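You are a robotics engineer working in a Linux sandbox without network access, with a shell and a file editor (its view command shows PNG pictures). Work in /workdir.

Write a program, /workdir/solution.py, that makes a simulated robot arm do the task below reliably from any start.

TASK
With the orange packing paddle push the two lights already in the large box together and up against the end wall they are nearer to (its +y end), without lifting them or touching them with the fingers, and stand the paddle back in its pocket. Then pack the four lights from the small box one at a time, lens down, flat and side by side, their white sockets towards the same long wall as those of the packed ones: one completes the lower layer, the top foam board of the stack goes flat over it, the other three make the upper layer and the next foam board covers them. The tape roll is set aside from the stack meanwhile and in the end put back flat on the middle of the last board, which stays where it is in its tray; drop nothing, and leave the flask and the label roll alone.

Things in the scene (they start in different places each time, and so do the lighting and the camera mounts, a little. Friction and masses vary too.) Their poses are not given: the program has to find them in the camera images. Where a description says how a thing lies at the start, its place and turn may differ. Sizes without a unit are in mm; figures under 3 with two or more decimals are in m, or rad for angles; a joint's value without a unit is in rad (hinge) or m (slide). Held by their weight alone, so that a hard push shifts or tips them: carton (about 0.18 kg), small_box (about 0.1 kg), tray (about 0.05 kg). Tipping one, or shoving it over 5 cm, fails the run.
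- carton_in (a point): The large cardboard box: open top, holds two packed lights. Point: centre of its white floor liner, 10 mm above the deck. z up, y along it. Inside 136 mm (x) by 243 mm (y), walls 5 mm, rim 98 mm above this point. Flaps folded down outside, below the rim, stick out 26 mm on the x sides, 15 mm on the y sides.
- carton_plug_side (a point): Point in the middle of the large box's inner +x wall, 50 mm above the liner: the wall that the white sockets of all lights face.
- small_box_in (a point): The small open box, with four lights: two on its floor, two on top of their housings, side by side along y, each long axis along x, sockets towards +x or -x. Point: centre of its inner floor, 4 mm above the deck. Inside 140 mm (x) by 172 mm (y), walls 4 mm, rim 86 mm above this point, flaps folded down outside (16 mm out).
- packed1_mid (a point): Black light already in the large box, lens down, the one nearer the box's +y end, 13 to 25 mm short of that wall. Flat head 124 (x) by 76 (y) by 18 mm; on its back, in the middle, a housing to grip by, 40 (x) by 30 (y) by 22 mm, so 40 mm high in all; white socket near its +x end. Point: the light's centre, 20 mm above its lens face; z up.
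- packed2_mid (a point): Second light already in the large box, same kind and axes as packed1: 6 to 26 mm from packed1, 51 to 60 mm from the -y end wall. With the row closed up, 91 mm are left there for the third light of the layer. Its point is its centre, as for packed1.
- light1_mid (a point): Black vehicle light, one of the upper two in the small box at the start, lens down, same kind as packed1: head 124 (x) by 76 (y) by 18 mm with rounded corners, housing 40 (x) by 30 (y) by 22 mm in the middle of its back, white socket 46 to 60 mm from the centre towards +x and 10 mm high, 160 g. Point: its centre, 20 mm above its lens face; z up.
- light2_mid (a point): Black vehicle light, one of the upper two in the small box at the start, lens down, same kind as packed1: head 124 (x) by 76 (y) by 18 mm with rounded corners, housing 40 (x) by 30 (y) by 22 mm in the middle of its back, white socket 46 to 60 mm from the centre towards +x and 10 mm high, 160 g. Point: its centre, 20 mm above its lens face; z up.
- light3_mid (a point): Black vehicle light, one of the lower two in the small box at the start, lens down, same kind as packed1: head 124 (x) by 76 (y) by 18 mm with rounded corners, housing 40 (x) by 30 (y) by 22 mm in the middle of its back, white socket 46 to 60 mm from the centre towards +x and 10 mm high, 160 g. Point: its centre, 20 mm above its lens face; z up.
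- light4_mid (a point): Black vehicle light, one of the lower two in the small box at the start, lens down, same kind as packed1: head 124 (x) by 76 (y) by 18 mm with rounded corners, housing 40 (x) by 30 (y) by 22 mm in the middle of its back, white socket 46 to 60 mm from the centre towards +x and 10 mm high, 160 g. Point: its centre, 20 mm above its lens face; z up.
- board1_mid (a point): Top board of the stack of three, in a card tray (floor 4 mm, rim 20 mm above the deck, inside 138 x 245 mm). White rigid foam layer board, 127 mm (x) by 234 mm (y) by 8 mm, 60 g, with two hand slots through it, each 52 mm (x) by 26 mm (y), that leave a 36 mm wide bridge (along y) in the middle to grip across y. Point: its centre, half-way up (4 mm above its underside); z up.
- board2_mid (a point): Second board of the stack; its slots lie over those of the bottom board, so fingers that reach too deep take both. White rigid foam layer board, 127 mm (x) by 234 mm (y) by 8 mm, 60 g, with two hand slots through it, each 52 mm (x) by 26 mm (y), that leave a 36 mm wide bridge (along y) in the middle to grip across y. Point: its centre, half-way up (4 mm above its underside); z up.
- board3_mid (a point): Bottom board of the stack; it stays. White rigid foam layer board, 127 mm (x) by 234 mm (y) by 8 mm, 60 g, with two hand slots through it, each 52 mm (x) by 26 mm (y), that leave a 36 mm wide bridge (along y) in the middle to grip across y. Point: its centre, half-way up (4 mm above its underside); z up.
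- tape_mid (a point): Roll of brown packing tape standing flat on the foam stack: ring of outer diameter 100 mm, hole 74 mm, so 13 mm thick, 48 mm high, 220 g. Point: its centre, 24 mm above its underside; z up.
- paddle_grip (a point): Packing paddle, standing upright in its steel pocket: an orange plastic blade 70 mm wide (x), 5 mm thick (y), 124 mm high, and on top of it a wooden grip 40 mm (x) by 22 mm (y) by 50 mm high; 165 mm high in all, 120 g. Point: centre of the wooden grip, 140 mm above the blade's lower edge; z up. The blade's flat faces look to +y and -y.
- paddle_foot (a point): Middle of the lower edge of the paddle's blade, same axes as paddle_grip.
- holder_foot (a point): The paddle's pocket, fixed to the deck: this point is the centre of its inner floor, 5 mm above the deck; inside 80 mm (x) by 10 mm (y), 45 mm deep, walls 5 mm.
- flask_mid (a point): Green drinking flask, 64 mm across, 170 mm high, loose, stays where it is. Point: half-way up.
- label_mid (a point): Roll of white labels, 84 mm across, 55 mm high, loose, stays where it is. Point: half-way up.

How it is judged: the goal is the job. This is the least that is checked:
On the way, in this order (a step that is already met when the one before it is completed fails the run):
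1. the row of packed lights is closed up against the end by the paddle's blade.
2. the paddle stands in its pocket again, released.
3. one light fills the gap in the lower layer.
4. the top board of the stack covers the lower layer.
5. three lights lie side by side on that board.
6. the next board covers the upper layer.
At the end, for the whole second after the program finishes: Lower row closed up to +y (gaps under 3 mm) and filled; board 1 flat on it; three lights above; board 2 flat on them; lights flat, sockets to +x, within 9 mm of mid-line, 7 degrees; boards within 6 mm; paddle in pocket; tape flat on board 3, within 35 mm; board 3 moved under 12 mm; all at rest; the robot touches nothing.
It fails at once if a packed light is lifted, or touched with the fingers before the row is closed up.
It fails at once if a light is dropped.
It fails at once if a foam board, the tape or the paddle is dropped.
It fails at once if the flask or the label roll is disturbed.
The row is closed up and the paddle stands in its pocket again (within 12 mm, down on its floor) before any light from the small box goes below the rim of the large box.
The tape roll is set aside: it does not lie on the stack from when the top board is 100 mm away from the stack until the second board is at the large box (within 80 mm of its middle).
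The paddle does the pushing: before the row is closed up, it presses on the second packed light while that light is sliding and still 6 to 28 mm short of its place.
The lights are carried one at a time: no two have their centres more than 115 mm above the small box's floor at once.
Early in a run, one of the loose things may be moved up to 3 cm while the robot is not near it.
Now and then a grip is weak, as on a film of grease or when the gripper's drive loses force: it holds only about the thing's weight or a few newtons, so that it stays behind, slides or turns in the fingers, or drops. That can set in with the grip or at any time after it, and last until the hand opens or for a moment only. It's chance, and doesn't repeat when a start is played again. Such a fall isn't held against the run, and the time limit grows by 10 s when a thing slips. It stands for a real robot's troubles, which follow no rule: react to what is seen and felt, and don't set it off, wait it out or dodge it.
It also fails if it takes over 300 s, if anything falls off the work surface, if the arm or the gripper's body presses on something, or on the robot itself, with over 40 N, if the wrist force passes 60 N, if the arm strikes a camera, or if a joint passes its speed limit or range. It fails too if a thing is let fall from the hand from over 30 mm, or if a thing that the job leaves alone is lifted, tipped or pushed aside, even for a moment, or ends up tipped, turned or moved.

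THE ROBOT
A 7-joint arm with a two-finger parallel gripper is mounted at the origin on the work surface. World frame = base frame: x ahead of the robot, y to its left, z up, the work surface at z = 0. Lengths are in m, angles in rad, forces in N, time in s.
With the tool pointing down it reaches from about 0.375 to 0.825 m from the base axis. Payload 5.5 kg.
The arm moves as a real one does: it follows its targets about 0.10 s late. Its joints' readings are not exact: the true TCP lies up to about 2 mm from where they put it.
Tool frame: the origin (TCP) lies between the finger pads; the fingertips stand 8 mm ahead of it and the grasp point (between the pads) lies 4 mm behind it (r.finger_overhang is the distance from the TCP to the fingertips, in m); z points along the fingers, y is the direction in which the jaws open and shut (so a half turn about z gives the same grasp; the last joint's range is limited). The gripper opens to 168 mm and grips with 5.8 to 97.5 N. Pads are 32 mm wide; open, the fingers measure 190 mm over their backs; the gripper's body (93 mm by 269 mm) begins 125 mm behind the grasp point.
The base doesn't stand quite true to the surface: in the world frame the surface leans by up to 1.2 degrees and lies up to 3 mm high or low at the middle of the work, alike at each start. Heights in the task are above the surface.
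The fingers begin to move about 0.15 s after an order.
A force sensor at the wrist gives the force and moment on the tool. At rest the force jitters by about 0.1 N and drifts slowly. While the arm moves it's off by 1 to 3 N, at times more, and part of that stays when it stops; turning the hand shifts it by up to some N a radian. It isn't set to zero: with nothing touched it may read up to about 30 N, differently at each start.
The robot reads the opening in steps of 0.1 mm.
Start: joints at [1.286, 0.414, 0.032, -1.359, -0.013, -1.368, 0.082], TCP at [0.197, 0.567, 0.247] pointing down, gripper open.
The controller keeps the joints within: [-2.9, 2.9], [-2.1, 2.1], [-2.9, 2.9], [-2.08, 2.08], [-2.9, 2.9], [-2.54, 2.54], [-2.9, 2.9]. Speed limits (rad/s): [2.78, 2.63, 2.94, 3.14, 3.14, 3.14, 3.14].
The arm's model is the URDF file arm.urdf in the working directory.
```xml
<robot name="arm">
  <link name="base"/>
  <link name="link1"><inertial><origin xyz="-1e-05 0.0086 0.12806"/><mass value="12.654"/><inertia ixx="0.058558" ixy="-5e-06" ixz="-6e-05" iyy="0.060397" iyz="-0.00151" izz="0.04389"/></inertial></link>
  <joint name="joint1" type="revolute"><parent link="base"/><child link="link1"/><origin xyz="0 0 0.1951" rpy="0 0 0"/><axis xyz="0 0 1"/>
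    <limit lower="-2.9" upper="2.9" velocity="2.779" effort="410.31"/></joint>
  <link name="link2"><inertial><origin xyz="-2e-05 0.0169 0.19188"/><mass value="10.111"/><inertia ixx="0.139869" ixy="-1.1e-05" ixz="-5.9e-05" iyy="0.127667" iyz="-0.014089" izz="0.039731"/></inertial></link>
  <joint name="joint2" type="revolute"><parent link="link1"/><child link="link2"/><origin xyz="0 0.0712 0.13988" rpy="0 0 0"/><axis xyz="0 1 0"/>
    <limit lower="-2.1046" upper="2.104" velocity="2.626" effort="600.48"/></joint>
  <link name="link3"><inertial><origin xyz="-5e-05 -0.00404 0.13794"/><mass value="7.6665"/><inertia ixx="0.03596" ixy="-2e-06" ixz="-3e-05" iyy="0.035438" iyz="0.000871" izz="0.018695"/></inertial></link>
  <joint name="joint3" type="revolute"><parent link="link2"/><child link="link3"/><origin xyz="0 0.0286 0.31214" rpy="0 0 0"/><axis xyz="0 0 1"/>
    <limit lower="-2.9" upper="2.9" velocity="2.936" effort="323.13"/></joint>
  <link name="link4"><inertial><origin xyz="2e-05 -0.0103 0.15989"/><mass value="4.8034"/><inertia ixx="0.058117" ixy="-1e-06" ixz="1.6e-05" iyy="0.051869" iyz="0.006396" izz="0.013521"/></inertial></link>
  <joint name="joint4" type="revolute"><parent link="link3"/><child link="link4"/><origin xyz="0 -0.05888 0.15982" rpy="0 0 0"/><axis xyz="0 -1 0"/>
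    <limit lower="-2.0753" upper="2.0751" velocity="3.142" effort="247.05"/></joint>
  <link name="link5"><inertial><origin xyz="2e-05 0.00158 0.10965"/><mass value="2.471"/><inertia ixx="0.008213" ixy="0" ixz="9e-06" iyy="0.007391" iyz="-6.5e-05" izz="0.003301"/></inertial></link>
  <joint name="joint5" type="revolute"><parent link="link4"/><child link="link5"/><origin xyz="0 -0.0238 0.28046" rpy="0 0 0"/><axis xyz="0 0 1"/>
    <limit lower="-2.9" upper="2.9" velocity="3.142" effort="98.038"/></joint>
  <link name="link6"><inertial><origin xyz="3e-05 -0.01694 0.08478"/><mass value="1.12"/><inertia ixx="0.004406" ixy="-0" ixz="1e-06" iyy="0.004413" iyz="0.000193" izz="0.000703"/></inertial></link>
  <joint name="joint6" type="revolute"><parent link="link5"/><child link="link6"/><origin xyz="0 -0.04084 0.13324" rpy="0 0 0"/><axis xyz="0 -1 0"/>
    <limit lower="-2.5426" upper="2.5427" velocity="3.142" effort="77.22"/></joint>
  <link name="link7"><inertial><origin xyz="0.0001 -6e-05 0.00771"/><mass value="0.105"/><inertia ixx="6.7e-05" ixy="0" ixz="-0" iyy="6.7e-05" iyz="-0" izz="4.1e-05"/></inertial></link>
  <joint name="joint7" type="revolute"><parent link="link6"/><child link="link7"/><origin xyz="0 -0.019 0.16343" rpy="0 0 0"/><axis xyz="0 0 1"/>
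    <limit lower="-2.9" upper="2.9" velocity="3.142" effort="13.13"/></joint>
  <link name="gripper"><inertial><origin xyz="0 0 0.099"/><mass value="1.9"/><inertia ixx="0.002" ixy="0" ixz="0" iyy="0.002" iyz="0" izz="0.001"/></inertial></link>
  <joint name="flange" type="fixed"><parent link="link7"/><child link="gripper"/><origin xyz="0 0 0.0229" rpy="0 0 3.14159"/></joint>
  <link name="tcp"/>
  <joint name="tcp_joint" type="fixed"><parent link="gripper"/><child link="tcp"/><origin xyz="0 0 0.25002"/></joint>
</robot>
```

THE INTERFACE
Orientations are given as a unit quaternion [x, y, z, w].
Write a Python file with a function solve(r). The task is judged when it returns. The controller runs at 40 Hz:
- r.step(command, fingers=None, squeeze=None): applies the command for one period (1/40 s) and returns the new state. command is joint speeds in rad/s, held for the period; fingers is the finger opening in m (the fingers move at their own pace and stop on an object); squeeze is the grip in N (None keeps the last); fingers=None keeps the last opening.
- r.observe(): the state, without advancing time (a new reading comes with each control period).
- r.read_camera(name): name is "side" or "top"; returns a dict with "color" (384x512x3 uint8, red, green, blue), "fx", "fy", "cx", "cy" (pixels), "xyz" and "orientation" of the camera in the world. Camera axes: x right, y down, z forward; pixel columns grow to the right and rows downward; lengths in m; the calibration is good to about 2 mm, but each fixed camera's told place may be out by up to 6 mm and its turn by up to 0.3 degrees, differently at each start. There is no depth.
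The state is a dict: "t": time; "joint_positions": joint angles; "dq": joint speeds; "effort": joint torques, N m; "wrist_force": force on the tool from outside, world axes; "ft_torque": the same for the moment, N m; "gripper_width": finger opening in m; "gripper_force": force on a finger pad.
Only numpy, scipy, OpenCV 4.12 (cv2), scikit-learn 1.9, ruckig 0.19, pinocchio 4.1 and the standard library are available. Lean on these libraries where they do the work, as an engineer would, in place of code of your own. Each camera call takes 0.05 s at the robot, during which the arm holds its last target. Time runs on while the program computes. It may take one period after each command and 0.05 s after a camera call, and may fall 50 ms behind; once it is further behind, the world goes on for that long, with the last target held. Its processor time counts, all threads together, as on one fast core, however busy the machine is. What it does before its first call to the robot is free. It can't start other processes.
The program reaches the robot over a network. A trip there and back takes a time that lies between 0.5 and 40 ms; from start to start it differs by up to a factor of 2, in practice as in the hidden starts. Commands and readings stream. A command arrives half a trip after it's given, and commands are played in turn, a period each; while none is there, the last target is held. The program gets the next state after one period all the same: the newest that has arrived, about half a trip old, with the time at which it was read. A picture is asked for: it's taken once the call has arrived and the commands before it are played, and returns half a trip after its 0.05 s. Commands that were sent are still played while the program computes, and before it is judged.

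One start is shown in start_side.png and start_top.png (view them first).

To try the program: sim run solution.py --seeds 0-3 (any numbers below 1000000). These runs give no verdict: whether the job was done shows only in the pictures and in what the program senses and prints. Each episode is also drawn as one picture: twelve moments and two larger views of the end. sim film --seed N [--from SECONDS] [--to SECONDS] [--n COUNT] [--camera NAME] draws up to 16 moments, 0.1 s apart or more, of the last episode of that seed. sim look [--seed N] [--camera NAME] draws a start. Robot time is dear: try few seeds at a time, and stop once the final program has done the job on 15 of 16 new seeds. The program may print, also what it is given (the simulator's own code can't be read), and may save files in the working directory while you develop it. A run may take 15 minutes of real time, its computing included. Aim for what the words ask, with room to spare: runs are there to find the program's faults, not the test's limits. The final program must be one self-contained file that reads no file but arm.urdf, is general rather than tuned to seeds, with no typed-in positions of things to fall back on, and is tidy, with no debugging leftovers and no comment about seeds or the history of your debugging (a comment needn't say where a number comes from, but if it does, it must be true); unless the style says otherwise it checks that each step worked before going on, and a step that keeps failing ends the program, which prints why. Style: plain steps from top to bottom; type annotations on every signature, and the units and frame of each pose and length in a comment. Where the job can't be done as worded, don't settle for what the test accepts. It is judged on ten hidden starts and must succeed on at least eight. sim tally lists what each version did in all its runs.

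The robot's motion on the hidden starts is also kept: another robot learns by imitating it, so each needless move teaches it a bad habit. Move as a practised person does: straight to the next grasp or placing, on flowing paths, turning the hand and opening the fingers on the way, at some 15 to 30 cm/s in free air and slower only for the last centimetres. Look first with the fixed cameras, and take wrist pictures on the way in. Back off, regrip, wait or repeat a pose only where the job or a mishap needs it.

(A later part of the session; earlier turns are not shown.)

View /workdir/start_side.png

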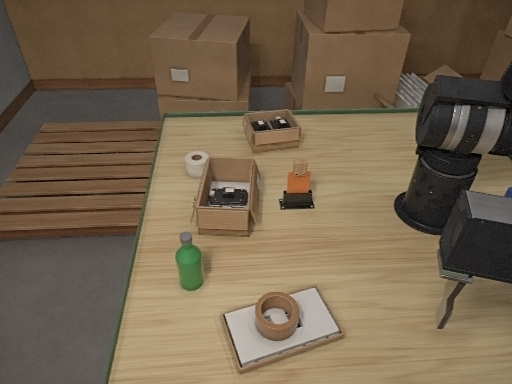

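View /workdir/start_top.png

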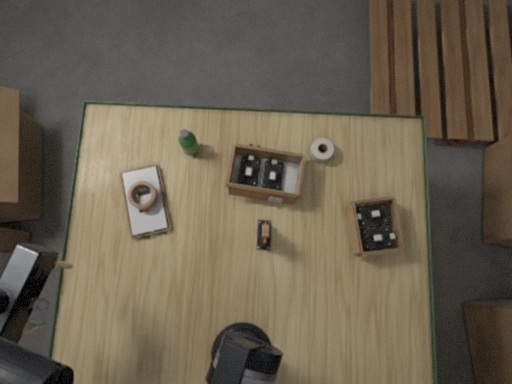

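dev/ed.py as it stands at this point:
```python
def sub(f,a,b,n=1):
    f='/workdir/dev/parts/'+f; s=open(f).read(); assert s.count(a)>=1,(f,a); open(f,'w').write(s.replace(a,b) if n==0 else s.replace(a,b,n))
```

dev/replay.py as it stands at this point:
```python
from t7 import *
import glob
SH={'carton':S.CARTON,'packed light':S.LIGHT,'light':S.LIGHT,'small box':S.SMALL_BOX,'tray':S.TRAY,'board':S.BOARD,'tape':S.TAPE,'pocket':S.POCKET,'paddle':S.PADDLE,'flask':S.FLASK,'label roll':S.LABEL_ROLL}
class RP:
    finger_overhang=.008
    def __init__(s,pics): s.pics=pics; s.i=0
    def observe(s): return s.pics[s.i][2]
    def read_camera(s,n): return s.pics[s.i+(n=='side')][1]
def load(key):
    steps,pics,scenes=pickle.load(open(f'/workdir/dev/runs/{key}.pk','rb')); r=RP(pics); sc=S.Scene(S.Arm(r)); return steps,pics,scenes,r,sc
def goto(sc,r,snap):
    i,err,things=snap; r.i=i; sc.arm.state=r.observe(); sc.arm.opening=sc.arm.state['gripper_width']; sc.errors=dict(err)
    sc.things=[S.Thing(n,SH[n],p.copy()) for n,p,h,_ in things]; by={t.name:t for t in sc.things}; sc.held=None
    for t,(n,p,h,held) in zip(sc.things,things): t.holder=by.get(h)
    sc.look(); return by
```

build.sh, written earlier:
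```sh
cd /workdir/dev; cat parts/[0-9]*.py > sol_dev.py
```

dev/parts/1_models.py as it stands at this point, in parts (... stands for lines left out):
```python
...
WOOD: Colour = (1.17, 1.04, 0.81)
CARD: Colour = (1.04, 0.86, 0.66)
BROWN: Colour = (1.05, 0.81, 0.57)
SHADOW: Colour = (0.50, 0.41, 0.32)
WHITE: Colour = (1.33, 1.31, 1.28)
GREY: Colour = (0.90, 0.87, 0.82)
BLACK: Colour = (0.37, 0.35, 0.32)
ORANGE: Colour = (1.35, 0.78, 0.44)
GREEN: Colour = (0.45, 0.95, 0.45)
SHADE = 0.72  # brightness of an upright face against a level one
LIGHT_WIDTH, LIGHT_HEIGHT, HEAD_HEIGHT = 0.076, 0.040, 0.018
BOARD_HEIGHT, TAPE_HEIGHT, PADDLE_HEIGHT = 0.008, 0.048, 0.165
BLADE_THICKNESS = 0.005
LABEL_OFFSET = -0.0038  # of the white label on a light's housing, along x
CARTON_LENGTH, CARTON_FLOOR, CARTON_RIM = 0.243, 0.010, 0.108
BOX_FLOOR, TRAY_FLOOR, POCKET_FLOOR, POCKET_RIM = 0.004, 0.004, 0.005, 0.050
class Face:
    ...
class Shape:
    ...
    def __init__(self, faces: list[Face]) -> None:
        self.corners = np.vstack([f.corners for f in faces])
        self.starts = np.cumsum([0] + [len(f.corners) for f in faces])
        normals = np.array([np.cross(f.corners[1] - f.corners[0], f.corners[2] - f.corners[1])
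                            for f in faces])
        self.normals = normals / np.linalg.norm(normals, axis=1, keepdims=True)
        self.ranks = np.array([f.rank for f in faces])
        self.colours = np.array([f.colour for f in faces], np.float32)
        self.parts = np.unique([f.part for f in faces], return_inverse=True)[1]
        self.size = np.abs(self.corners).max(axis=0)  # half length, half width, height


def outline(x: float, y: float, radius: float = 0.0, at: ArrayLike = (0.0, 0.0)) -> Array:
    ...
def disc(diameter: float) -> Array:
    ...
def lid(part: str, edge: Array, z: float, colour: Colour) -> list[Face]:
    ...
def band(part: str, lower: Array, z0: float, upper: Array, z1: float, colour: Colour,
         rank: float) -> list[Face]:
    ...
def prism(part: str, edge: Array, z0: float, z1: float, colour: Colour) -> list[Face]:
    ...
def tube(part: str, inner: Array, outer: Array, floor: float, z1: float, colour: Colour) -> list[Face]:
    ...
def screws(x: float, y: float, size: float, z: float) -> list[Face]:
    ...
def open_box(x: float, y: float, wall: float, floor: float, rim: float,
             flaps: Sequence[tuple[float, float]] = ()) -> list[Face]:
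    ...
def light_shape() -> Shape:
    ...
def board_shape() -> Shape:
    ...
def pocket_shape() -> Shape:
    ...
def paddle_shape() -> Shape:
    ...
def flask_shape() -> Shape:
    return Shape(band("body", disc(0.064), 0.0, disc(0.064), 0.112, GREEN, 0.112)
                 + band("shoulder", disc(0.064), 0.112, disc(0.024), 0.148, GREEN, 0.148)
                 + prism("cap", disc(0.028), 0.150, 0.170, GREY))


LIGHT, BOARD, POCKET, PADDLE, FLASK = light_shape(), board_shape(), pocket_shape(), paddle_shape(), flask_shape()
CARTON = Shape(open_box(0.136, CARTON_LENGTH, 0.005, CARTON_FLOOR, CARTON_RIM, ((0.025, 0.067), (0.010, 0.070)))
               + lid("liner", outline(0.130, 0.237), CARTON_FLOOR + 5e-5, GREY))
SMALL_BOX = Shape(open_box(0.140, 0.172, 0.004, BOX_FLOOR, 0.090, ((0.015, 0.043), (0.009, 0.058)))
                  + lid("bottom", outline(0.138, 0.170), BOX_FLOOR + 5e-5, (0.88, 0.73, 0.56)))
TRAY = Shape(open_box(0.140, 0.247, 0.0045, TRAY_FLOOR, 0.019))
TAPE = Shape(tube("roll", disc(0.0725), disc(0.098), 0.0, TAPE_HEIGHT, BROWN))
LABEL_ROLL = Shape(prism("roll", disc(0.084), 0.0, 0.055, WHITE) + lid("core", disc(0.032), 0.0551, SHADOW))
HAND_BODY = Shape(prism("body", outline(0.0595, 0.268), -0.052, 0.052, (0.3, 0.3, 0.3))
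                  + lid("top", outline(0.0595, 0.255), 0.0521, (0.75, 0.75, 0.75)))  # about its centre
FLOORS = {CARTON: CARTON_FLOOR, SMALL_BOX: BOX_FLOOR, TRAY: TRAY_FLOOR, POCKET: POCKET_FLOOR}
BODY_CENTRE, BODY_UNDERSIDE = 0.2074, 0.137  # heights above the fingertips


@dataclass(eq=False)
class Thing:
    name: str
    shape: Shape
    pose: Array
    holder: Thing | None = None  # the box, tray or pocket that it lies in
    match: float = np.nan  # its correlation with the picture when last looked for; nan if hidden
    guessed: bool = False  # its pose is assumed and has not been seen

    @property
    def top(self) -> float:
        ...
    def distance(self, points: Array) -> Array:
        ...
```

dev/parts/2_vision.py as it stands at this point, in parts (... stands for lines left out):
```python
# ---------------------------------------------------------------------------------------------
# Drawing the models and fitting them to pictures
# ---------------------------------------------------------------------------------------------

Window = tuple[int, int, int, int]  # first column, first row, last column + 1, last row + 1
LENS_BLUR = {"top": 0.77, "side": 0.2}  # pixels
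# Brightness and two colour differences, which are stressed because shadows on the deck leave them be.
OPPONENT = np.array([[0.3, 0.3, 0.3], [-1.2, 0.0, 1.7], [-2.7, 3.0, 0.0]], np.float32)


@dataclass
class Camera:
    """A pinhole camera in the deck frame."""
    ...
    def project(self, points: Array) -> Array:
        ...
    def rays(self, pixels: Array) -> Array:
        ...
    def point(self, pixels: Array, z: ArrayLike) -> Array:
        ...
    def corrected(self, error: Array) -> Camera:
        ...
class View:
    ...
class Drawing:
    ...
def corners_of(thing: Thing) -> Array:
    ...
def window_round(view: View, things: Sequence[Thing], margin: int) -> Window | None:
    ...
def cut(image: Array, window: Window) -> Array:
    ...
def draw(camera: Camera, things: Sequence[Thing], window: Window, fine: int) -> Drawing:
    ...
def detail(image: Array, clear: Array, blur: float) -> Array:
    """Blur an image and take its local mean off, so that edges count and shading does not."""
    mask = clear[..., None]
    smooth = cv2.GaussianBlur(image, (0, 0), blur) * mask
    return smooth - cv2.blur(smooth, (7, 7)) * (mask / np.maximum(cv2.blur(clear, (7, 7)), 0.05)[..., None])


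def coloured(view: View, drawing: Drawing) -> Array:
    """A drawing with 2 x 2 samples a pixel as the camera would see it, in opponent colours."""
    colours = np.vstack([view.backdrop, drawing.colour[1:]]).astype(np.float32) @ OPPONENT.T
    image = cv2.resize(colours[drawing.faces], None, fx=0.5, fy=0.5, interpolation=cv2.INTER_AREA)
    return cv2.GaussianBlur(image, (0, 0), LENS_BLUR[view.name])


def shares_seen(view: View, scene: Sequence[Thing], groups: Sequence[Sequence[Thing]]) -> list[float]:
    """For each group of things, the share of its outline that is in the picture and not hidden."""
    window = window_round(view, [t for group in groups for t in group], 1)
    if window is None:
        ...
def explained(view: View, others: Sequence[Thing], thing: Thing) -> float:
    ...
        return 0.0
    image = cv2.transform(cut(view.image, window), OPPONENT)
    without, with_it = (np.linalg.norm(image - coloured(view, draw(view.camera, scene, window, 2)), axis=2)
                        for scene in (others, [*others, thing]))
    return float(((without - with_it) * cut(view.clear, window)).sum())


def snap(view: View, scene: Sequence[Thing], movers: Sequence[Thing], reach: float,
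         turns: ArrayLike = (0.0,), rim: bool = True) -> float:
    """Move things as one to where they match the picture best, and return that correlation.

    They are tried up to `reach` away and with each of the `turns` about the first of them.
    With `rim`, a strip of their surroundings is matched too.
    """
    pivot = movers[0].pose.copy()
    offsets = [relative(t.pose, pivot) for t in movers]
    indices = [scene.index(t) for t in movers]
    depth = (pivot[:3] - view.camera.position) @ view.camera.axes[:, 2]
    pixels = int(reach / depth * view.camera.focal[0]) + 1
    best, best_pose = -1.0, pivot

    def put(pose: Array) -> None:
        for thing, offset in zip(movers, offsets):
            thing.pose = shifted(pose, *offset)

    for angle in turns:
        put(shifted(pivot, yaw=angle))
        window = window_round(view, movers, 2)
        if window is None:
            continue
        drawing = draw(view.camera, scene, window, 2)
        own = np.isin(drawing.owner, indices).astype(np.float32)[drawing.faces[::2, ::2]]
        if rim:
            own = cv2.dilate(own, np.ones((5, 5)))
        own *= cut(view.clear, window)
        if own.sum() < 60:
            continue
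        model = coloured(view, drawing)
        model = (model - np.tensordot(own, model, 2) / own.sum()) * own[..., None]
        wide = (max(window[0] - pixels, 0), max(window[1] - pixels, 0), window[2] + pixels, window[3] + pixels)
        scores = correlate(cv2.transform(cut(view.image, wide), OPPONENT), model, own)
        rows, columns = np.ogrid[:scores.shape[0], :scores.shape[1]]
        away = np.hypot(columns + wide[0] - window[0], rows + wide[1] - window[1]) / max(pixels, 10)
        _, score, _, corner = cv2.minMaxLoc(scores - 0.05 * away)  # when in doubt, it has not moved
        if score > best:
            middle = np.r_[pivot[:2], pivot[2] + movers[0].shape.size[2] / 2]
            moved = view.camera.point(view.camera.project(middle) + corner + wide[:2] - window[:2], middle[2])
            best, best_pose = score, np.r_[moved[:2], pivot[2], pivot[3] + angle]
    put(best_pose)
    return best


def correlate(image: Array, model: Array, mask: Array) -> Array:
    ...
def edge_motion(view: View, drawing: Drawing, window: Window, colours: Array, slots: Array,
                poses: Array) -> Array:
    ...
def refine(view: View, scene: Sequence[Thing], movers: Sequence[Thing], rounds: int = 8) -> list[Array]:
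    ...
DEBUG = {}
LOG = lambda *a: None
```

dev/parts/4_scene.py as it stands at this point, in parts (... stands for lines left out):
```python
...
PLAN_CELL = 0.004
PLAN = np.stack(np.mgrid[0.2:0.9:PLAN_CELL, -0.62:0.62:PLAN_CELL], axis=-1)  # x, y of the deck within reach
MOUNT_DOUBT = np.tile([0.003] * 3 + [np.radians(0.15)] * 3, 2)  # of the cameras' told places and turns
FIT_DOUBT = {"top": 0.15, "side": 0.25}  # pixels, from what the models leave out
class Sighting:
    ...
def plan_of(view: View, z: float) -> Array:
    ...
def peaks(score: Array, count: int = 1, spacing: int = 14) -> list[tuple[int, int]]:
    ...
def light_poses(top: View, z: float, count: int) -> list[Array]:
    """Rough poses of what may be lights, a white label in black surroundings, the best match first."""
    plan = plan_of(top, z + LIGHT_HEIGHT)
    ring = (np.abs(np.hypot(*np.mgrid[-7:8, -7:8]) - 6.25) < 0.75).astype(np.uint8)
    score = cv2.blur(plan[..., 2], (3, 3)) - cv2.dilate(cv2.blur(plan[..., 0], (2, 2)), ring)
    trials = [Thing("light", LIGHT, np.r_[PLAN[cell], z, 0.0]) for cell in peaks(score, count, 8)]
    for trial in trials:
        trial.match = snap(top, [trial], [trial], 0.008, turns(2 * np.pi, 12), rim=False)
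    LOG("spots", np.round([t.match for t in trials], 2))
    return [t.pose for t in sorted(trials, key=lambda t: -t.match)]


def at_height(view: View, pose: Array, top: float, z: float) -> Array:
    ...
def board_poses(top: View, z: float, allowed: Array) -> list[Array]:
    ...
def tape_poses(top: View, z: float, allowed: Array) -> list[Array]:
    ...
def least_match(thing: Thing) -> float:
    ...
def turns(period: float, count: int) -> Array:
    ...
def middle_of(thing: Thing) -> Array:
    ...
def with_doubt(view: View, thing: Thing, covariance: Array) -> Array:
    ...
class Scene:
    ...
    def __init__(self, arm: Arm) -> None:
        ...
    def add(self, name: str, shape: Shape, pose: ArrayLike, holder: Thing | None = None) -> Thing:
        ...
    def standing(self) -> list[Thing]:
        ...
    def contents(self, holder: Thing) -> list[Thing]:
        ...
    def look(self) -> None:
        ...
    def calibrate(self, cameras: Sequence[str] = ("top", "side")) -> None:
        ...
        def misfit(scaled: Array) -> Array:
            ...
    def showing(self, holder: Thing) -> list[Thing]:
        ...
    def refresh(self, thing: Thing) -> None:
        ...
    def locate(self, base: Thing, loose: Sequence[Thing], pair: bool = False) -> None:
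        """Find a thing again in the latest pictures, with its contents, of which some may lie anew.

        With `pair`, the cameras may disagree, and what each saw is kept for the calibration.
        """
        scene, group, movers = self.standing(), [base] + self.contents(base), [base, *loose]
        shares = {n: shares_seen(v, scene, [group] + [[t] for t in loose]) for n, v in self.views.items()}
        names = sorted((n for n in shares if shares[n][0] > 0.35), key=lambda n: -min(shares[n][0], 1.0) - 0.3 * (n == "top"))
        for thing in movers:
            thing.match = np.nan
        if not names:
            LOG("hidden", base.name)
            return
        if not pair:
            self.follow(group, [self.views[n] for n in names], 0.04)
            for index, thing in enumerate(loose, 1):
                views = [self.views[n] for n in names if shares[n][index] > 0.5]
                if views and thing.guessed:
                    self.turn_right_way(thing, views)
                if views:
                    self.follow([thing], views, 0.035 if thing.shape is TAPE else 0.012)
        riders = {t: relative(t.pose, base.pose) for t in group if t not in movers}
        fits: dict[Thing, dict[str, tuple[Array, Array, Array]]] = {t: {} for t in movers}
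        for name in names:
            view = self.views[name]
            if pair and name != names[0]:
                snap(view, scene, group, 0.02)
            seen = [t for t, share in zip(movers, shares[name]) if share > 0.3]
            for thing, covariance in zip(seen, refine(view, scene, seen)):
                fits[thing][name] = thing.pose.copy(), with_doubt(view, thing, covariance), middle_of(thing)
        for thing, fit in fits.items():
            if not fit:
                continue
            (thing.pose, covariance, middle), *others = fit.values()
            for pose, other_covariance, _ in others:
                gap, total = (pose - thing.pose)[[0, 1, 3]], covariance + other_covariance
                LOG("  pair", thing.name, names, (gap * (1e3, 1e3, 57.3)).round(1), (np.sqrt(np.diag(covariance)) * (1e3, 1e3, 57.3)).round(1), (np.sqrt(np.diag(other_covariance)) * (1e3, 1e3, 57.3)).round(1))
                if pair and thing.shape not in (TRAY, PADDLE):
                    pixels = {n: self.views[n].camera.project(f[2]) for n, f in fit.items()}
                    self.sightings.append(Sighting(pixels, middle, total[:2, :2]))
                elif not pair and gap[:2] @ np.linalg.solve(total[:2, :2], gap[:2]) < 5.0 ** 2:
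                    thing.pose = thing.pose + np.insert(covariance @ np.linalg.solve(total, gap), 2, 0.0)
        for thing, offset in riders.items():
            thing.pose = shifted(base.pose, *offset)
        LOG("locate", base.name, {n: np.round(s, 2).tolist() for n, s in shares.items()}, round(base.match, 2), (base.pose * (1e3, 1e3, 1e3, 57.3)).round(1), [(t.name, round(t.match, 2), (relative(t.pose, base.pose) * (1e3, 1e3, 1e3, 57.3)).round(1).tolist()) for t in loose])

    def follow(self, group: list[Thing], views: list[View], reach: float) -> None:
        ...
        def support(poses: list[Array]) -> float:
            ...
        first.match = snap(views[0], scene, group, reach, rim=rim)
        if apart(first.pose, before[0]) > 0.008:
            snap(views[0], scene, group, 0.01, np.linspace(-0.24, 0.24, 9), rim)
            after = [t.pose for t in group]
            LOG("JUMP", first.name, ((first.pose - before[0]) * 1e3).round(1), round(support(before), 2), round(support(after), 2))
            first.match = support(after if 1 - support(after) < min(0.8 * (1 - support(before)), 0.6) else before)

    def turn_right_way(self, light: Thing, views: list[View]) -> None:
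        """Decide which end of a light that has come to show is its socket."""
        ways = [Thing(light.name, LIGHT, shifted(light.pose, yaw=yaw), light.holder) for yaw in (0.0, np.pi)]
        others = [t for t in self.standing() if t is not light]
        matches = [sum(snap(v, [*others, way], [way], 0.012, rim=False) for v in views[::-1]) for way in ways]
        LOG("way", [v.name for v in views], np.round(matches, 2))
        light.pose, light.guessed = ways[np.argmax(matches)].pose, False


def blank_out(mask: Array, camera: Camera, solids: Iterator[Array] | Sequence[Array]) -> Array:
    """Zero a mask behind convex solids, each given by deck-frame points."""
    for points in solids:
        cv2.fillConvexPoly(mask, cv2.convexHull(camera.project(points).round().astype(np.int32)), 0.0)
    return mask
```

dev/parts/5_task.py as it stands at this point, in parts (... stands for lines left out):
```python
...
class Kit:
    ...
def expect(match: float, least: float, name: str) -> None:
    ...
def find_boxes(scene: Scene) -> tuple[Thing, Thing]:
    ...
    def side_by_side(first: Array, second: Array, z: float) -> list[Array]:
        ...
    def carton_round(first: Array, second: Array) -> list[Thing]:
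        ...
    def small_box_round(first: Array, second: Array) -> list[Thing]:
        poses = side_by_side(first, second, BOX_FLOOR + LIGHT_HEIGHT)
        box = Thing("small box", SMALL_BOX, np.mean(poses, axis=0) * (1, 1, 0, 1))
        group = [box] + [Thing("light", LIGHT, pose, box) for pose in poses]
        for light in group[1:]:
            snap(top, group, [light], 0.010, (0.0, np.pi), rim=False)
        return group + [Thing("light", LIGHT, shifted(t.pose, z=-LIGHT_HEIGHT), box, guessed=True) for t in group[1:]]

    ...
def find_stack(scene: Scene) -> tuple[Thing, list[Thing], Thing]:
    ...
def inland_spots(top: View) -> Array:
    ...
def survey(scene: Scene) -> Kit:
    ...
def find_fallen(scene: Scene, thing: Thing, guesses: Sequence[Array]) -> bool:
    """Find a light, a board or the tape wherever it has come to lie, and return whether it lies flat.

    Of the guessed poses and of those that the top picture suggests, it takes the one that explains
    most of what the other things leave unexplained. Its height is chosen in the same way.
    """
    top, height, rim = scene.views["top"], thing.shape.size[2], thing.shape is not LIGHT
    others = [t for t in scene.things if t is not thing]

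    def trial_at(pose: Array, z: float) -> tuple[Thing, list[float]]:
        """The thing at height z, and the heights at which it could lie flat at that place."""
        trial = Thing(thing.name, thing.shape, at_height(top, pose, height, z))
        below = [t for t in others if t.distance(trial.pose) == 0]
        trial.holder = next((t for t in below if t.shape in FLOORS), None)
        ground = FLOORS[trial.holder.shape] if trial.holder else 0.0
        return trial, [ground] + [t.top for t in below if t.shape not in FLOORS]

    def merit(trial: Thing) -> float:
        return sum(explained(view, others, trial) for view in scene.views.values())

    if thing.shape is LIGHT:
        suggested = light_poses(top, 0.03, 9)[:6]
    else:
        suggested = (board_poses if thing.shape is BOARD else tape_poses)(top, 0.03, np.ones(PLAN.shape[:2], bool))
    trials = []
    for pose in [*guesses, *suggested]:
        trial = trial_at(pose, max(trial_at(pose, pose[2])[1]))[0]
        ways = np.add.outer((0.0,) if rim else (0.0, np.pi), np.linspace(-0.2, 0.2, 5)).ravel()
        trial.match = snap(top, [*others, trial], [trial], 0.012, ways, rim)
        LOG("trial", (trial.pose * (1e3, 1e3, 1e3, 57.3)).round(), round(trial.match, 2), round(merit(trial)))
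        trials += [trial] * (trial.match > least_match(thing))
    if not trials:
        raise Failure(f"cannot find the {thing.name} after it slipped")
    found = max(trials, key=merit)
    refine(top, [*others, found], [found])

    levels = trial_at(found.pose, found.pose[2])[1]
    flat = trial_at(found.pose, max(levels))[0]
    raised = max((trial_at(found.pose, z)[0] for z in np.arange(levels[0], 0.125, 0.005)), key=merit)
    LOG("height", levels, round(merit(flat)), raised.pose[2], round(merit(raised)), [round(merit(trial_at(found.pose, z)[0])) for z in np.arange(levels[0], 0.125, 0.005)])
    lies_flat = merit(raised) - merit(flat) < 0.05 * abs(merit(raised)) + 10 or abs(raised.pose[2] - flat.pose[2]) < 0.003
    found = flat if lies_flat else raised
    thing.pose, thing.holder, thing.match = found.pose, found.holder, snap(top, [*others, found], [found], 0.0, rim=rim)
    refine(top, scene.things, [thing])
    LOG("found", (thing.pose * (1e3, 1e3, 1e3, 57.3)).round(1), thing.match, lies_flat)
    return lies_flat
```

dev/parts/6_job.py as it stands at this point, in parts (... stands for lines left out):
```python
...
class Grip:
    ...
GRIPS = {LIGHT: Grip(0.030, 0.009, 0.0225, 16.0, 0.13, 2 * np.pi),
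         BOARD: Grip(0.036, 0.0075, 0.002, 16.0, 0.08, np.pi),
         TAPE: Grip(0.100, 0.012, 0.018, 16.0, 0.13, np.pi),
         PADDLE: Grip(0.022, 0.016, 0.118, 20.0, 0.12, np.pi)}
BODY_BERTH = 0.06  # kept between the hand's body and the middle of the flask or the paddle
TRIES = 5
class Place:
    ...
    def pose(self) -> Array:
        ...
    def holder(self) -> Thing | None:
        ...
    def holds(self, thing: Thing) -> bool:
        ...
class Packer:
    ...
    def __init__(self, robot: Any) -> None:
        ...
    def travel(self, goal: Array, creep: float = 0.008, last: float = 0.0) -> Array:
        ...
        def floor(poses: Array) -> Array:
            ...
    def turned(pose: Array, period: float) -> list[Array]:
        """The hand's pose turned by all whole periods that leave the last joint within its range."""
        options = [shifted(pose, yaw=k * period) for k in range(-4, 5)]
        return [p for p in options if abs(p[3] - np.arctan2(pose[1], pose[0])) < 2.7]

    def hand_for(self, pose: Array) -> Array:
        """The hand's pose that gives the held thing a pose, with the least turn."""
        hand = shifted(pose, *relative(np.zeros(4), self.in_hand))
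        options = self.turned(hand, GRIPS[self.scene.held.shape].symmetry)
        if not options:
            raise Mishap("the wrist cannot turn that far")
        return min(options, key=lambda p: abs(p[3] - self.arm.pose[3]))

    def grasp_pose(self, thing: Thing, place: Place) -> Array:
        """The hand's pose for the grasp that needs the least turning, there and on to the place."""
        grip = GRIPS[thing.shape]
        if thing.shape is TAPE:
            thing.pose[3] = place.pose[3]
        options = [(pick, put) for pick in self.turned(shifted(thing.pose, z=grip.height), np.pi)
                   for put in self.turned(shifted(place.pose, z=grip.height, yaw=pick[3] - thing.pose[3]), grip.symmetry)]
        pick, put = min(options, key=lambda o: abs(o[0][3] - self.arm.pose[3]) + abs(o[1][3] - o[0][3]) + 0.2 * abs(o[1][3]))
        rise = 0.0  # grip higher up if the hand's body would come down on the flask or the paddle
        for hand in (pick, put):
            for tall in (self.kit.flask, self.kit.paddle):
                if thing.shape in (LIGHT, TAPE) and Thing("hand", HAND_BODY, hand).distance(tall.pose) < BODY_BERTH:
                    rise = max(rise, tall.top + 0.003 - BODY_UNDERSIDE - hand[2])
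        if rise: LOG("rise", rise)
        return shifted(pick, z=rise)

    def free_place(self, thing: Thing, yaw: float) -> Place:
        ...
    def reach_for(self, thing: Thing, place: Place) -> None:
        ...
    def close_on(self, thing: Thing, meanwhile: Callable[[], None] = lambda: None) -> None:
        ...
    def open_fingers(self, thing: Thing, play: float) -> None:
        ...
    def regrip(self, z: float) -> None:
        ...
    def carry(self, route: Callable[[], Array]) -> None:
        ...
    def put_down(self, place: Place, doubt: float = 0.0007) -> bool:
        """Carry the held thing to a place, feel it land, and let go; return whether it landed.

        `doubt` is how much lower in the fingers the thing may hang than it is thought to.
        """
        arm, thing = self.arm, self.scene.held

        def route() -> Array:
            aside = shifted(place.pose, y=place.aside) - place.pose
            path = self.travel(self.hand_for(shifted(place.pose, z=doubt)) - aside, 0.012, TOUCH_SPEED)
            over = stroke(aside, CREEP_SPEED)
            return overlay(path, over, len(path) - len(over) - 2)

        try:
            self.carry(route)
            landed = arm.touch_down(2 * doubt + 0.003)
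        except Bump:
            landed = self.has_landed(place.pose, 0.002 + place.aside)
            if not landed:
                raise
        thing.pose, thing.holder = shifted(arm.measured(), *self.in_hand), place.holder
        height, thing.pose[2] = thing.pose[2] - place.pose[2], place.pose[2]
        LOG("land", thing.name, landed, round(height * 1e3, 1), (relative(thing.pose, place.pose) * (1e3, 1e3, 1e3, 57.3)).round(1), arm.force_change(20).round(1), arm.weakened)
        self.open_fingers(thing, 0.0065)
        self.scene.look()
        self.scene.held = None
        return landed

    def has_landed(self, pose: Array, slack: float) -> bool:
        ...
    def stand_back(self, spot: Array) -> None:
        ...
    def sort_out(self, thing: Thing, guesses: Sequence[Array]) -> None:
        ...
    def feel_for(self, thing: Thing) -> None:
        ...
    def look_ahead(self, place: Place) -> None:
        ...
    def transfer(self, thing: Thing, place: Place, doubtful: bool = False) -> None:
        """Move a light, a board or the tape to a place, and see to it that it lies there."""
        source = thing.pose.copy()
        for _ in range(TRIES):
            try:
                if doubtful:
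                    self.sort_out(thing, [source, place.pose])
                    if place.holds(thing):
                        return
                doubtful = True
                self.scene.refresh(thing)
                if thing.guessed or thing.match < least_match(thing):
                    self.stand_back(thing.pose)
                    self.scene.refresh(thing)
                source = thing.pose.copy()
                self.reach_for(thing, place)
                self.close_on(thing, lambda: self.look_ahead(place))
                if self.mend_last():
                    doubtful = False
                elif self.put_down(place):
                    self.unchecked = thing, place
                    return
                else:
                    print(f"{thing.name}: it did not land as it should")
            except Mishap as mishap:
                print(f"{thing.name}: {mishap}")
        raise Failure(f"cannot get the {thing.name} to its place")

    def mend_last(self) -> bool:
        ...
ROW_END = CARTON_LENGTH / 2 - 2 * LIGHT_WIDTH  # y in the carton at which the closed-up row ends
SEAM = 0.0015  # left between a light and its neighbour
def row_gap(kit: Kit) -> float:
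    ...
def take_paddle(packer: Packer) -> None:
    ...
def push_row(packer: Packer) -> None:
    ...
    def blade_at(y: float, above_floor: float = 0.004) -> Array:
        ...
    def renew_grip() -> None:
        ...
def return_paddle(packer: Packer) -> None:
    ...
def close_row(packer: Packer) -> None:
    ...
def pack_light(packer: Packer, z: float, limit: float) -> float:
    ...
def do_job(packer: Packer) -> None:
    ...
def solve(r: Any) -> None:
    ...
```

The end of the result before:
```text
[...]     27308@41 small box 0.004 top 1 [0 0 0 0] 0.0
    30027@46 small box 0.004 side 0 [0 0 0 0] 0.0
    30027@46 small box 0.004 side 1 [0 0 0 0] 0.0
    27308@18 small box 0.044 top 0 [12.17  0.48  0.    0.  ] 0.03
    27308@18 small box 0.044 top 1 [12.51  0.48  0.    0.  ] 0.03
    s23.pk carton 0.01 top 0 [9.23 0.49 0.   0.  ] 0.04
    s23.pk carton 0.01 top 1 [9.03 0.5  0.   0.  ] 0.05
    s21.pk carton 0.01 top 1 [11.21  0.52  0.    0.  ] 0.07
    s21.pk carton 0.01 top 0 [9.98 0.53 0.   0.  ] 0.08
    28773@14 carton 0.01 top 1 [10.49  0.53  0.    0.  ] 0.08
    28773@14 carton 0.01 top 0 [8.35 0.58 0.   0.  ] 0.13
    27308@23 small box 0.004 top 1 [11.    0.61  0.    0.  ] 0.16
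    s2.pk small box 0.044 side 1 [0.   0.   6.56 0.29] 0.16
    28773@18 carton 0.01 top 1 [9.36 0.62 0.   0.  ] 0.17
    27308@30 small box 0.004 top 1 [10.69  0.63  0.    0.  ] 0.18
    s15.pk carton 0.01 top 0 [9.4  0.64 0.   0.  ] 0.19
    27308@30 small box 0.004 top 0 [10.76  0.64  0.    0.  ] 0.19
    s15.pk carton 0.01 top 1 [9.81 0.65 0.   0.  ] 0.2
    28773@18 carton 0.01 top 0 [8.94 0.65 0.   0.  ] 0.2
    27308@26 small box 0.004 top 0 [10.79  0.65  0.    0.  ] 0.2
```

```bash
cd /workdir/dev; export OMP_NUM_THREADS=1; python3 - <<'E'
from ed import sub
m='1_models.py'
sub(m,'''        self.parts = np.unique([f.part for f in faces], return_inverse=True)[1]
''','''        self.part_names, self.parts = np.unique([f.part for f in faces], return_inverse=True)
''')
sub(m,'''    guessed: bool = False  # its pose is assumed and has not been seen
''','''    guessed: bool = False  # its pose is assumed and has not been seen
    facing: float = np.inf  # for a light, the evidence so far that its socket is at its +x end
''')
v='2_vision.py'
sub(v,'''def snap(view''','''def end_for_end(pose: Array) -> Array:
    """A light's pose turned half round about its label."""
    return shifted(pose, x=2 * LABEL_OFFSET, yaw=np.pi)


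def socket_evidence(view: View, scene: Sequence[Thing], light: Thing) -> float:
    """Positive if the picture shows a light's socket at its +x end, negative if at the other end.

    Each end counts as far as it shows. It is compared with the black beside it, so shadows cancel.
    """
    others, evidence = [t for t in scene if t is not light], 0.0
    for sign, pose in ((1, light.pose), (-1, end_for_end(light.pose))):
        trial = Thing(light.name, LIGHT, pose, light.holder)
        window = window_round(view, [trial], 2)
        if window is None:
            continue
        drawing = draw(view.camera, [trial, *others], window, 2)
        parts = (drawing.part == 100 + np.searchsorted(LIGHT.part_names, name) for name in ("socket", "back"))
        socket, back = (blurred(view, part.astype(np.float32)[drawing.faces]) * cut(view.clear, window)
                        for part in parts)
        core, beside = socket ** 3, cv2.GaussianBlur(socket, (0, 0), 3) * (back > 0.8)
        if core.sum() > 1 and beside.sum() > 1e-3:
            whiteness = cut(view.image, window) @ (-1.0, 0.0, 2.0)  # card comes out as dark as black does
            bright, dark = (max(np.average(whiteness, weights=w), 0.0) + 0.03 for w in (core, beside))
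            excess = np.clip(np.log(bright / dark) - SOCKET_CONTRAST[view.name], -0.6, 0.6)
            evidence += sign * min(core.sum() / 6, 1.0) * excess
    return float(evidence)


def snap(view''')
sub(v,'''def coloured(view: View, drawing: Drawing) -> Array:
    """A drawing with 2 x 2 samples a pixel as the camera would see it, in opponent colours."""
    colours = np.vstack([view.backdrop, drawing.colour[1:]]).astype(np.float32) @ OPPONENT.T
    image = cv2.resize(colours[drawing.faces], None, fx=0.5, fy=0.5, interpolation=cv2.INTER_AREA)
    return cv2.GaussianBlur(image, (0, 0), LENS_BLUR[view.name])
''','''def blurred(view: View, image: Array) -> Array:
    """An image with 2 x 2 samples a pixel as the camera would see it."""
    image = cv2.resize(image, None, fx=0.5, fy=0.5, interpolation=cv2.INTER_AREA)
    return cv2.GaussianBlur(image, (0, 0), LENS_BLUR[view.name])


def coloured(view: View, drawing: Drawing) -> Array:
    """A drawing with 2 x 2 samples a pixel as the camera would see it, in opponent colours."""
    colours = np.vstack([view.backdrop, drawing.colour[1:]]).astype(np.float32) @ OPPONENT.T
    return blurred(view, colours[drawing.faces])
''')
sub(v,'''# Brightness and two''','''SOCKET_CONTRAST = {"top": 0.32, "side": 0.65}  # log ratio of whiteness above which a socket is there
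# Brightness and two''')
s='4_scene.py'
a=open('parts/'+s).read(); i=a.index('    def turn_right_way'); j=a.index('def blank_out')
a=a[:i]+'''    def face_right_way(self, light: Thing, view: View) -> None:
        """Turn a light's pose half round if the evidence has come to speak against it."""
        LOG("facing", round(light.facing, 2))
        if light.facing < 0:
            light.pose, light.facing = end_for_end(light.pose), -light.facing
            refine(view, self.standing(), [light])


'''+a[j:]
open('parts/'+s,'w').write(a)
sub(s,'''                if views and thing.guessed:
                    self.turn_right_way(thing, views)
                if views:
''','''                if views:
                    thing.guessed = False
''')
sub(s,'''with_doubt(view, thing, covariance), middle_of(thing)
''','''with_doubt(view, thing, covariance), middle_of(thing)
                if thing.facing < 2.0 and not thing.guessed:
                    thing.facing += socket_evidence(view, scene, thing)
''')
sub(s,'''np.linalg.solve(total, gap), 2, 0.0)
''','''np.linalg.solve(total, gap), 2, 0.0)
            if thing.facing < np.inf:
                self.face_right_way(thing, self.views[next(iter(fit))])
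''')
t='5_task.py'
sub(t,'''[Thing("light", LIGHT, pose, box) for pose in poses]''','''[Thing("light", LIGHT, pose, box, facing=0.0) for pose in poses]''')
sub(t,'''        return group + [Thing("light", LIGHT, shifted(t.pose, z=-LIGHT_HEIGHT), box, guessed=True) for t in group[1:]]''',
'''        return group + [Thing("light", LIGHT, shifted(t.pose, z=-LIGHT_HEIGHT), box, guessed=True, facing=0.0)
                        for t in group[1:]]''')
sub(t,'''    LOG("found"''','''    if thing.shape is LIGHT:
        thing.facing = sum(socket_evidence(view, scene.things, thing) for view in scene.views.values())
        scene.face_right_way(thing, top)
    LOG("found"''')
j='6_job.py'
sub(j,'''        return [p for p in options if abs(p[3] - np.arctan2(pose[1], pose[0])) < 2.7]''',
'''        return [p for p in options if abs(np.arctan2(pose[1], pose[0]) + WRIST_OFFSET - p[3]) < WRIST_RANGE]''')
sub(j,'''TRIES = 5
''','''WRIST_OFFSET, WRIST_RANGE = 0.09, 2.83  # the last joint's angle is about the hand's bearing + offset - yaw
TRIES = 5
''')
sub(j,'''    def grasp_pose(self, thing: Thing, place: Place) -> Array:
        """The hand's pose for the grasp that needs the least turning, there and on to the place."""
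        grip = GRIPS[thing.shape]
        if thing.shape is TAPE:
            thing.pose[3] = place.pose[3]
        options = [(pick, put) for pick in self.turned(shifted(thing.pose, z=grip.height), np.pi)
                   for put in self.turned(shifted(place.pose, z=grip.height, yaw=pick[3] - thing.pose[3]), grip.symmetry)]
        pick, put = min(options, key''','''    def grasps(self, thing: Thing, place: Place) -> list[tuple[Array, Array]]:
        """The pairs of hand poses, at a thing and at its place, that the wrist can turn between."""
        grip = GRIPS[thing.shape]
        if thing.shape is TAPE:
            thing.pose[3] = place.pose[3]
        return [(pick, put) for pick in self.turned(shifted(thing.pose, z=grip.height), np.pi)
                for put in self.turned(shifted(place.pose, z=grip.height, yaw=pick[3] - thing.pose[3]), grip.symmetry)]

    def grasp_pose(self, thing: Thing, place: Place) -> Array:
        """The hand's pose for the grasp that needs the least turning, there and on to the place."""
        pick, put = min(self.grasps(thing, place), key''')
sub(j,'''                if thing.guessed or thing.match < least_match(thing):
                    self.stand_back(thing.pose)
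                    self.scene.refresh(thing)
''','''                if thing.guessed or thing.facing < 0.15 or thing.match < least_match(thing):
                    self.stand_back(thing.pose)
                    self.scene.refresh(thing)
                if not self.grasps(thing, place):  # too far for the wrist: turn it in two goes
                    halfway = [self.free_place(thing, thing.pose[3] + yaw) for yaw in (np.pi / 2, -np.pi / 2)]
                    self.transfer(thing, max(halfway, key=lambda p: len(self.grasps(thing, p))))
                    self.unchecked, doubtful = None, False
                    continue
''')
sub(j,'''        thing.pose, thing.holder = shifted(arm.measured(), *self.in_hand), place.holder
''','''        thing.pose, thing.holder = shifted(arm.measured(), *self.in_hand), place.holder
        if thing.shape is LIGHT:
            thing.facing = 0.4  # so that one clear view to the contrary outweighs it
''')
E
sh build.sh; cat > c10.py <<'E'
from replay import *
for key in (28773,26430,27308,30027):
    steps,pics,scenes,r,sc=load(key); a=sc.arm; d=[]
    for s in steps[100::10]:
        a.state=s[3]; p=a.measured(); q=s[3]['joint_positions']; d.append((q[6]-(np.arctan2(p[1],p[0])-p[3]),q[6]))
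    d=np.array(d); print(d.min(0),d.max(0))
E
python3 c10.py; python3 t7.py | cut -c1-130 | grep -v '^   '
```

```text
[ 0.06885101 -2.15740795] [0.1056549  2.34837413]
[ 0.06566185 -1.83551192] [0.10566222 2.36179008]
[ 0.07324478 -2.06300216] [0.11873544 2.73716153]
[ 0.07325956 -1.39855275] [0.10510927 2.33757877]
s0.pk 1.09 [0.72 0.75 0.9  0.91 0.45 0.56] [0.6  0.58 0.65 0.87] [0.87, 0.86, 0.86, 0.78, 0.8, 0.9] [('side', [1.6, 1.0, 0.0, 0.2]
s1.pk 0.96 [0.74 0.72 0.84 0.83 0.45 0.45] [0.61 0.61 0.84 0.58] [0.84, 0.88, 0.84, 0.7, 0.79, 0.89] [('side', [2.2, 1.3, 0.0, -0.
s10.pk 0.88 [0.77 0.83 0.79 0.72 0.52 0.47] [0.59 0.56 0.86 0.61] [0.86, 0.86, 0.88, 0.75, 0.8, 0.87] [('side', [2.1, 3.6, 0.0, -0
s11.pk 1.14 [0.82 0.74 0.76 0.78 0.53 0.44] [0.63 0.59 0.65 0.83] [0.83, 0.84, 0.84, 0.77, 0.78, 0.88] [('side', [0.1, -4.7, 0.0, 
s12.pk 0.95 [0.78 0.71 0.73 0.76 0.44 0.43] [0.4  0.48 0.64 0.83] [0.83, 0.81, 0.89, 0.66, 0.69, 0.85] [('side', [-1.7, -0.6, 0.0,
s13.pk 0.95 [0.79 0.76 0.71 0.82 0.49 0.4 ] [0.56 0.54 0.85 0.54] [0.85, 0.88, 0.85, 0.75, 0.79, 0.87] [('side', [-3.3, -2.7, 0.0,
s14.pk 0.87 [0.69 0.67 0.82 0.81 0.44 0.36] [0.5  0.42 0.8  0.63] [0.8, 0.8, 0.9, 0.65, 0.62, 0.86] [('side', [1.4, -0.6, 0.0, 0.6
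s15.pk 0.75 [0.62 0.87 0.64 0.86 0.57 0.5 ] [0.54 0.55 0.8  0.63] [0.8, 0.85, 0.85, 0.76, 0.72, 0.85] [('side', [2.3, 3.3, 0.0, -0
s16.pk 0.76 [0.75 0.79 0.76 0.72 0.36 0.5 ] [0.47 0.5  0.63 0.87] [0.87, 0.69, 0.88, 0.74, 0.68, 0.85] []
s17.pk 0.81 [0.81 0.88 0.81 0.9  0.46 0.51] [0.51 0.53 0.86 0.57] [0.86, 0.8, 0.89, 0.77, 0.73, 0.9] []
s18.pk 0.82 [0.74 0.74 0.89 0.82 0.44 0.43] [0.56 0.58 0.82 0.59] [0.82, 0.85, 0.89, 0.74, 0.8, 0.89] [('side', [3.0, 4.7, 0.0, -0
s19.pk 1.12 [0.78 0.77 0.89 0.92 0.44 0.43] [0.51 0.54 0.64 0.83] [0.83, 0.83, 0.84, 0.68, 0.74, 0.88] [('side', [3.5, -0.7, 0.0, 
s2.pk 0.8 [0.73 0.74 0.73 0.81 0.41 0.35] [0.53 0.58 0.59 0.8 ] [0.8, 0.85, 0.85, 0.61, 0.74, 0.87] [('side', [1.1, 2.4, 0.0, -0.1
s20.pk 0.89 [0.73 0.78 0.78 0.77 0.45 0.48] [0.62 0.59 0.85 0.64] [0.85, 0.88, 0.87, 0.73, 0.74, 0.88] [('side', [3.0, -1.2, 0.0, 
s21.pk 0.86 [0.76 0.66 0.82 0.69 0.46 0.42] [0.49 0.44 0.53 0.78] [0.78, 0.83, 0.88, 0.76, 0.65, 0.86] [('side', [0.1, 0.9, 0.0, 1
s22.pk 0.9 [0.63 0.63 0.82 0.83 0.55 0.33] [0.51 0.42 0.8  0.59] [0.8, 0.85, 0.87, 0.72, 0.69, 0.78] [('side', [-2.0, -5.3, 0.0, 0
s23.pk 1.03 [0.63 0.65 0.8  0.79 0.42 0.53] [0.52 0.51 0.78 0.62] [0.78, 0.82, 0.88, 0.79, 0.68, 0.87] [('side', [-3.2, -3.8, 0.0,
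s3.pk 0.84 [0.71 0.79 0.75 0.69 0.42 0.41] [0.53 0.56 0.57 0.84] [0.84, 0.88, 0.85, 0.71, 0.75, 0.85] [('side', [8.4, 6.8, 0.0, 0.
s4.pk 0.98 [0.73 0.74 0.78 0.78 0.42 0.5 ] [0.56 0.6  0.63 0.84] [0.84, 0.83, 0.91, 0.74, 0.8, 0.89] [('side', [1.2, -0.3, 0.0, -0
s5.pk 0.74 [0.81 0.82 0.73 0.65 0.36 0.49] [0.51 0.47 0.59 0.87] [0.87, 0.74, 0.89, 0.75, 0.73, 0.88] [('side', [0.1, -0.8, 0.0, 0
s6.pk 1.0 [0.71 0.83 0.81 0.67 0.53 0.36] [0.56 0.51 0.79 0.6 ] [0.79, 0.81, 0.85, 0.63, 0.72, 0.86] [('side', [-0.3, 0.0, 0.0, -0
s7.pk 0.9 [0.84 0.91 0.79 0.87 0.51 0.49] [0.55 0.59 0.59 0.83] [0.83, 0.82, 0.89, 0.8, 0.8, 0.87] [('side', [2.7, 4.0, 0.0, -0.5]
s8.pk 0.82 [0.76 0.77 0.75 0.78 0.47 0.58] [0.54 0.53 0.87 0.63] [0.87, 0.86, 0.91, 0.79, 0.73, 0.86] [('side', [6.3, 5.3, 0.0, 0.
s9.pk 0.82 [0.89 0.72 0.74 0.89 0.48 0.56] [0.61 0.53 0.63 0.84] [0.84, 0.85, 0.87, 0.74, 0.73, 0.87] [('side', [-3.6, -5.6, 0.0,
```

```bash
cd /workdir/dev; export OMP_NUM_THREADS=1; python3 - <<'E'
from ed import sub
s='4_scene.py'
sub(s,'''    trials = [Thing("light", LIGHT, np.r_[PLAN[cell], z, 0.0]) for cell in peaks(score, count, 8)]
    for trial in trials:
        trial.match = snap(top, [trial], [trial], 0.008, turns(2 * np.pi, 12), rim=False)
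    LOG("spots", np.round([t.match for t in trials], 2))
    return [t.pose for t in sorted(trials, key=lambda t: -t.match)]
''','''    merits = {}
    for cell in peaks(score, count, 8):
        trial = Thing("light", LIGHT, np.r_[PLAN[cell], z, 0.0])
        merits[trial] = snap(top, [trial], [trial], 0.008, turns(2 * np.pi, 12), rim=False) + score[cell] / 2
    LOG("spots", np.round(list(merits.values()), 2))
    return [t.pose for t in sorted(merits, key=merits.__getitem__, reverse=True)]
''')
E
sh build.sh; python3 t7.py | cut -c1-50 | grep -v '^   '
```

```text
s0.pk 1.07 [1.15 1.15 1.3  1.3  0.59 0.7 ] [0.58 0
s1.pk 0.97 [1.27 1.25 1.33 1.28 0.62 0.61] [0.61 0
s10.pk 0.85 [1.16 1.21 1.16 1.07 0.74 0.6 ] [0.59 
s11.pk 0.78 [1.27 1.18 1.18 1.19 0.72 0.52] [0.63 
s12.pk 0.8 [1.24 1.11 1.13 1.15 0.76 0.72] [0.4  0
s13.pk 0.88 [1.17 1.13 1.08 1.18 0.74 0.61] [0.56 
s14.pk 0.84 [1.18 1.14 1.25 1.21 0.66 0.47] [0.5  
s15.pk 0.74 [0.99 1.23 1.   1.21 0.75 0.58] [0.54 
s16.pk 0.86 [1.21 1.25 1.15 1.06 0.65 0.75] [0.47 
s17.pk 0.78 [1.23 1.29 1.2  1.27 0.73 0.65] [0.53 
s18.pk 0.81 [1.19 1.16 1.26 1.18 0.69 0.52] [0.56 
s19.pk 0.85 [1.19 1.16 1.24 1.26 0.65 0.61] [0.51 
s2.pk 0.74 [1.24 1.21 1.16 1.22 0.52 0.41] [0.53 0
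s20.pk 0.87 [1.19 1.23 1.23 1.21 0.63 0.61] [0.62 
s21.pk 0.82 [1.12 0.99 1.14 1.01 0.71 0.5 ] [0.49 
s22.pk 0.85 [1.04 1.   1.18 1.18 0.69 0.44] [0.51 
s23.pk 0.83 [1.07 1.06 1.2  1.17 0.76 0.68] [0.52 
s3.pk 0.84 [1.13 1.2  1.13 1.05 0.65 0.55] [0.53 0
s4.pk 0.9 [1.23 1.24 1.26 1.24 0.6  0.67] [0.6  0.
s5.pk 0.74 [1.29 1.25 1.11 0.97 0.6  0.69] [0.51 0
s6.pk 0.82 [1.15 1.27 1.25 1.1  0.73 0.52] [0.56 0
s7.pk 0.9 [1.25 1.3  1.16 1.22 0.76 0.67] [0.55 0.
s8.pk 0.82 [1.23 1.24 1.21 1.24 0.61 0.71] [0.54 0
s9.pk 0.93 [1.35 1.17 1.18 1.32 0.64 0.7 ] [0.61 0
```

```bash
cd /workdir; echo "{'light':1,'board':0,'tape':0,'when':(.12,.6)}" > dev/inject.txt; sim run dev/wrap.py --seeds 7-9
```

```text
seed 7: ran (112.72 s, 6.65 s of it while the program computed)
  peaks (forces smoothed over 0.04 s; joint_speed as a share of its limit): {'wrist_N': 27.09, 'joint_speed': 0.52}
  printed:
    21.1 light: it slipped out of the fingers
    23.8 light: it does not lie flat
    46.1 light: the hand met something
    46.7 light: the hand met something
    47.4 light: the hand met something
    80.0 light: it slipped out of the fingers
    82.6 light: it does not lie flat
    96.1 light: the hand met something
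    96.9 light: the hand met something
    104.1 light: the fingers closed to 15 mm
    111.3 light: the fingers closed to 15 mm
    111.3 Stopped: cannot get the light to its place
    key 25987 t 111.35
seed 8: ran (108.09 s, 8.22 s of it while the program computed)
  peaks (forces smoothed over 0.04 s; joint_speed as a share of its limit): {'wrist_N': 15.28, 'joint_speed': 0.61}
  printed:
    20.2 light: it slipped out of the fingers
    49.5 light: it slipped out of the fingers
    65.8 light: it slipped out of the fingers
    82.1 light: it slipped out of the fingers
    106.6 Done: the carton is packed.
    key 29513 t 106.6167
seed 9: ran (50.17 s, 4.94 s of it while the program computed)
  peaks (forces smoothed over 0.04 s; joint_speed as a share of its limit): {'wrist_N': 17.18, 'joint_speed': 0.51}
  printed:
    21.0 light: it slipped out of the fingers
    27.6 light: the hand met something
    34.7 light: the hand met something
    41.7 light: the hand met something
    48.9 light: the hand met something
    48.9 Stopped: cannot get the light to its place
    key 27362 t 48.8667
seed 7 drawn, picture: /workdir/pics/film_46_7.png
seed 8 drawn, picture: /workdir/pics/film_46_8.png
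seed 9 drawn, picture: /workdir/pics/film_46_9.png
3 run
```

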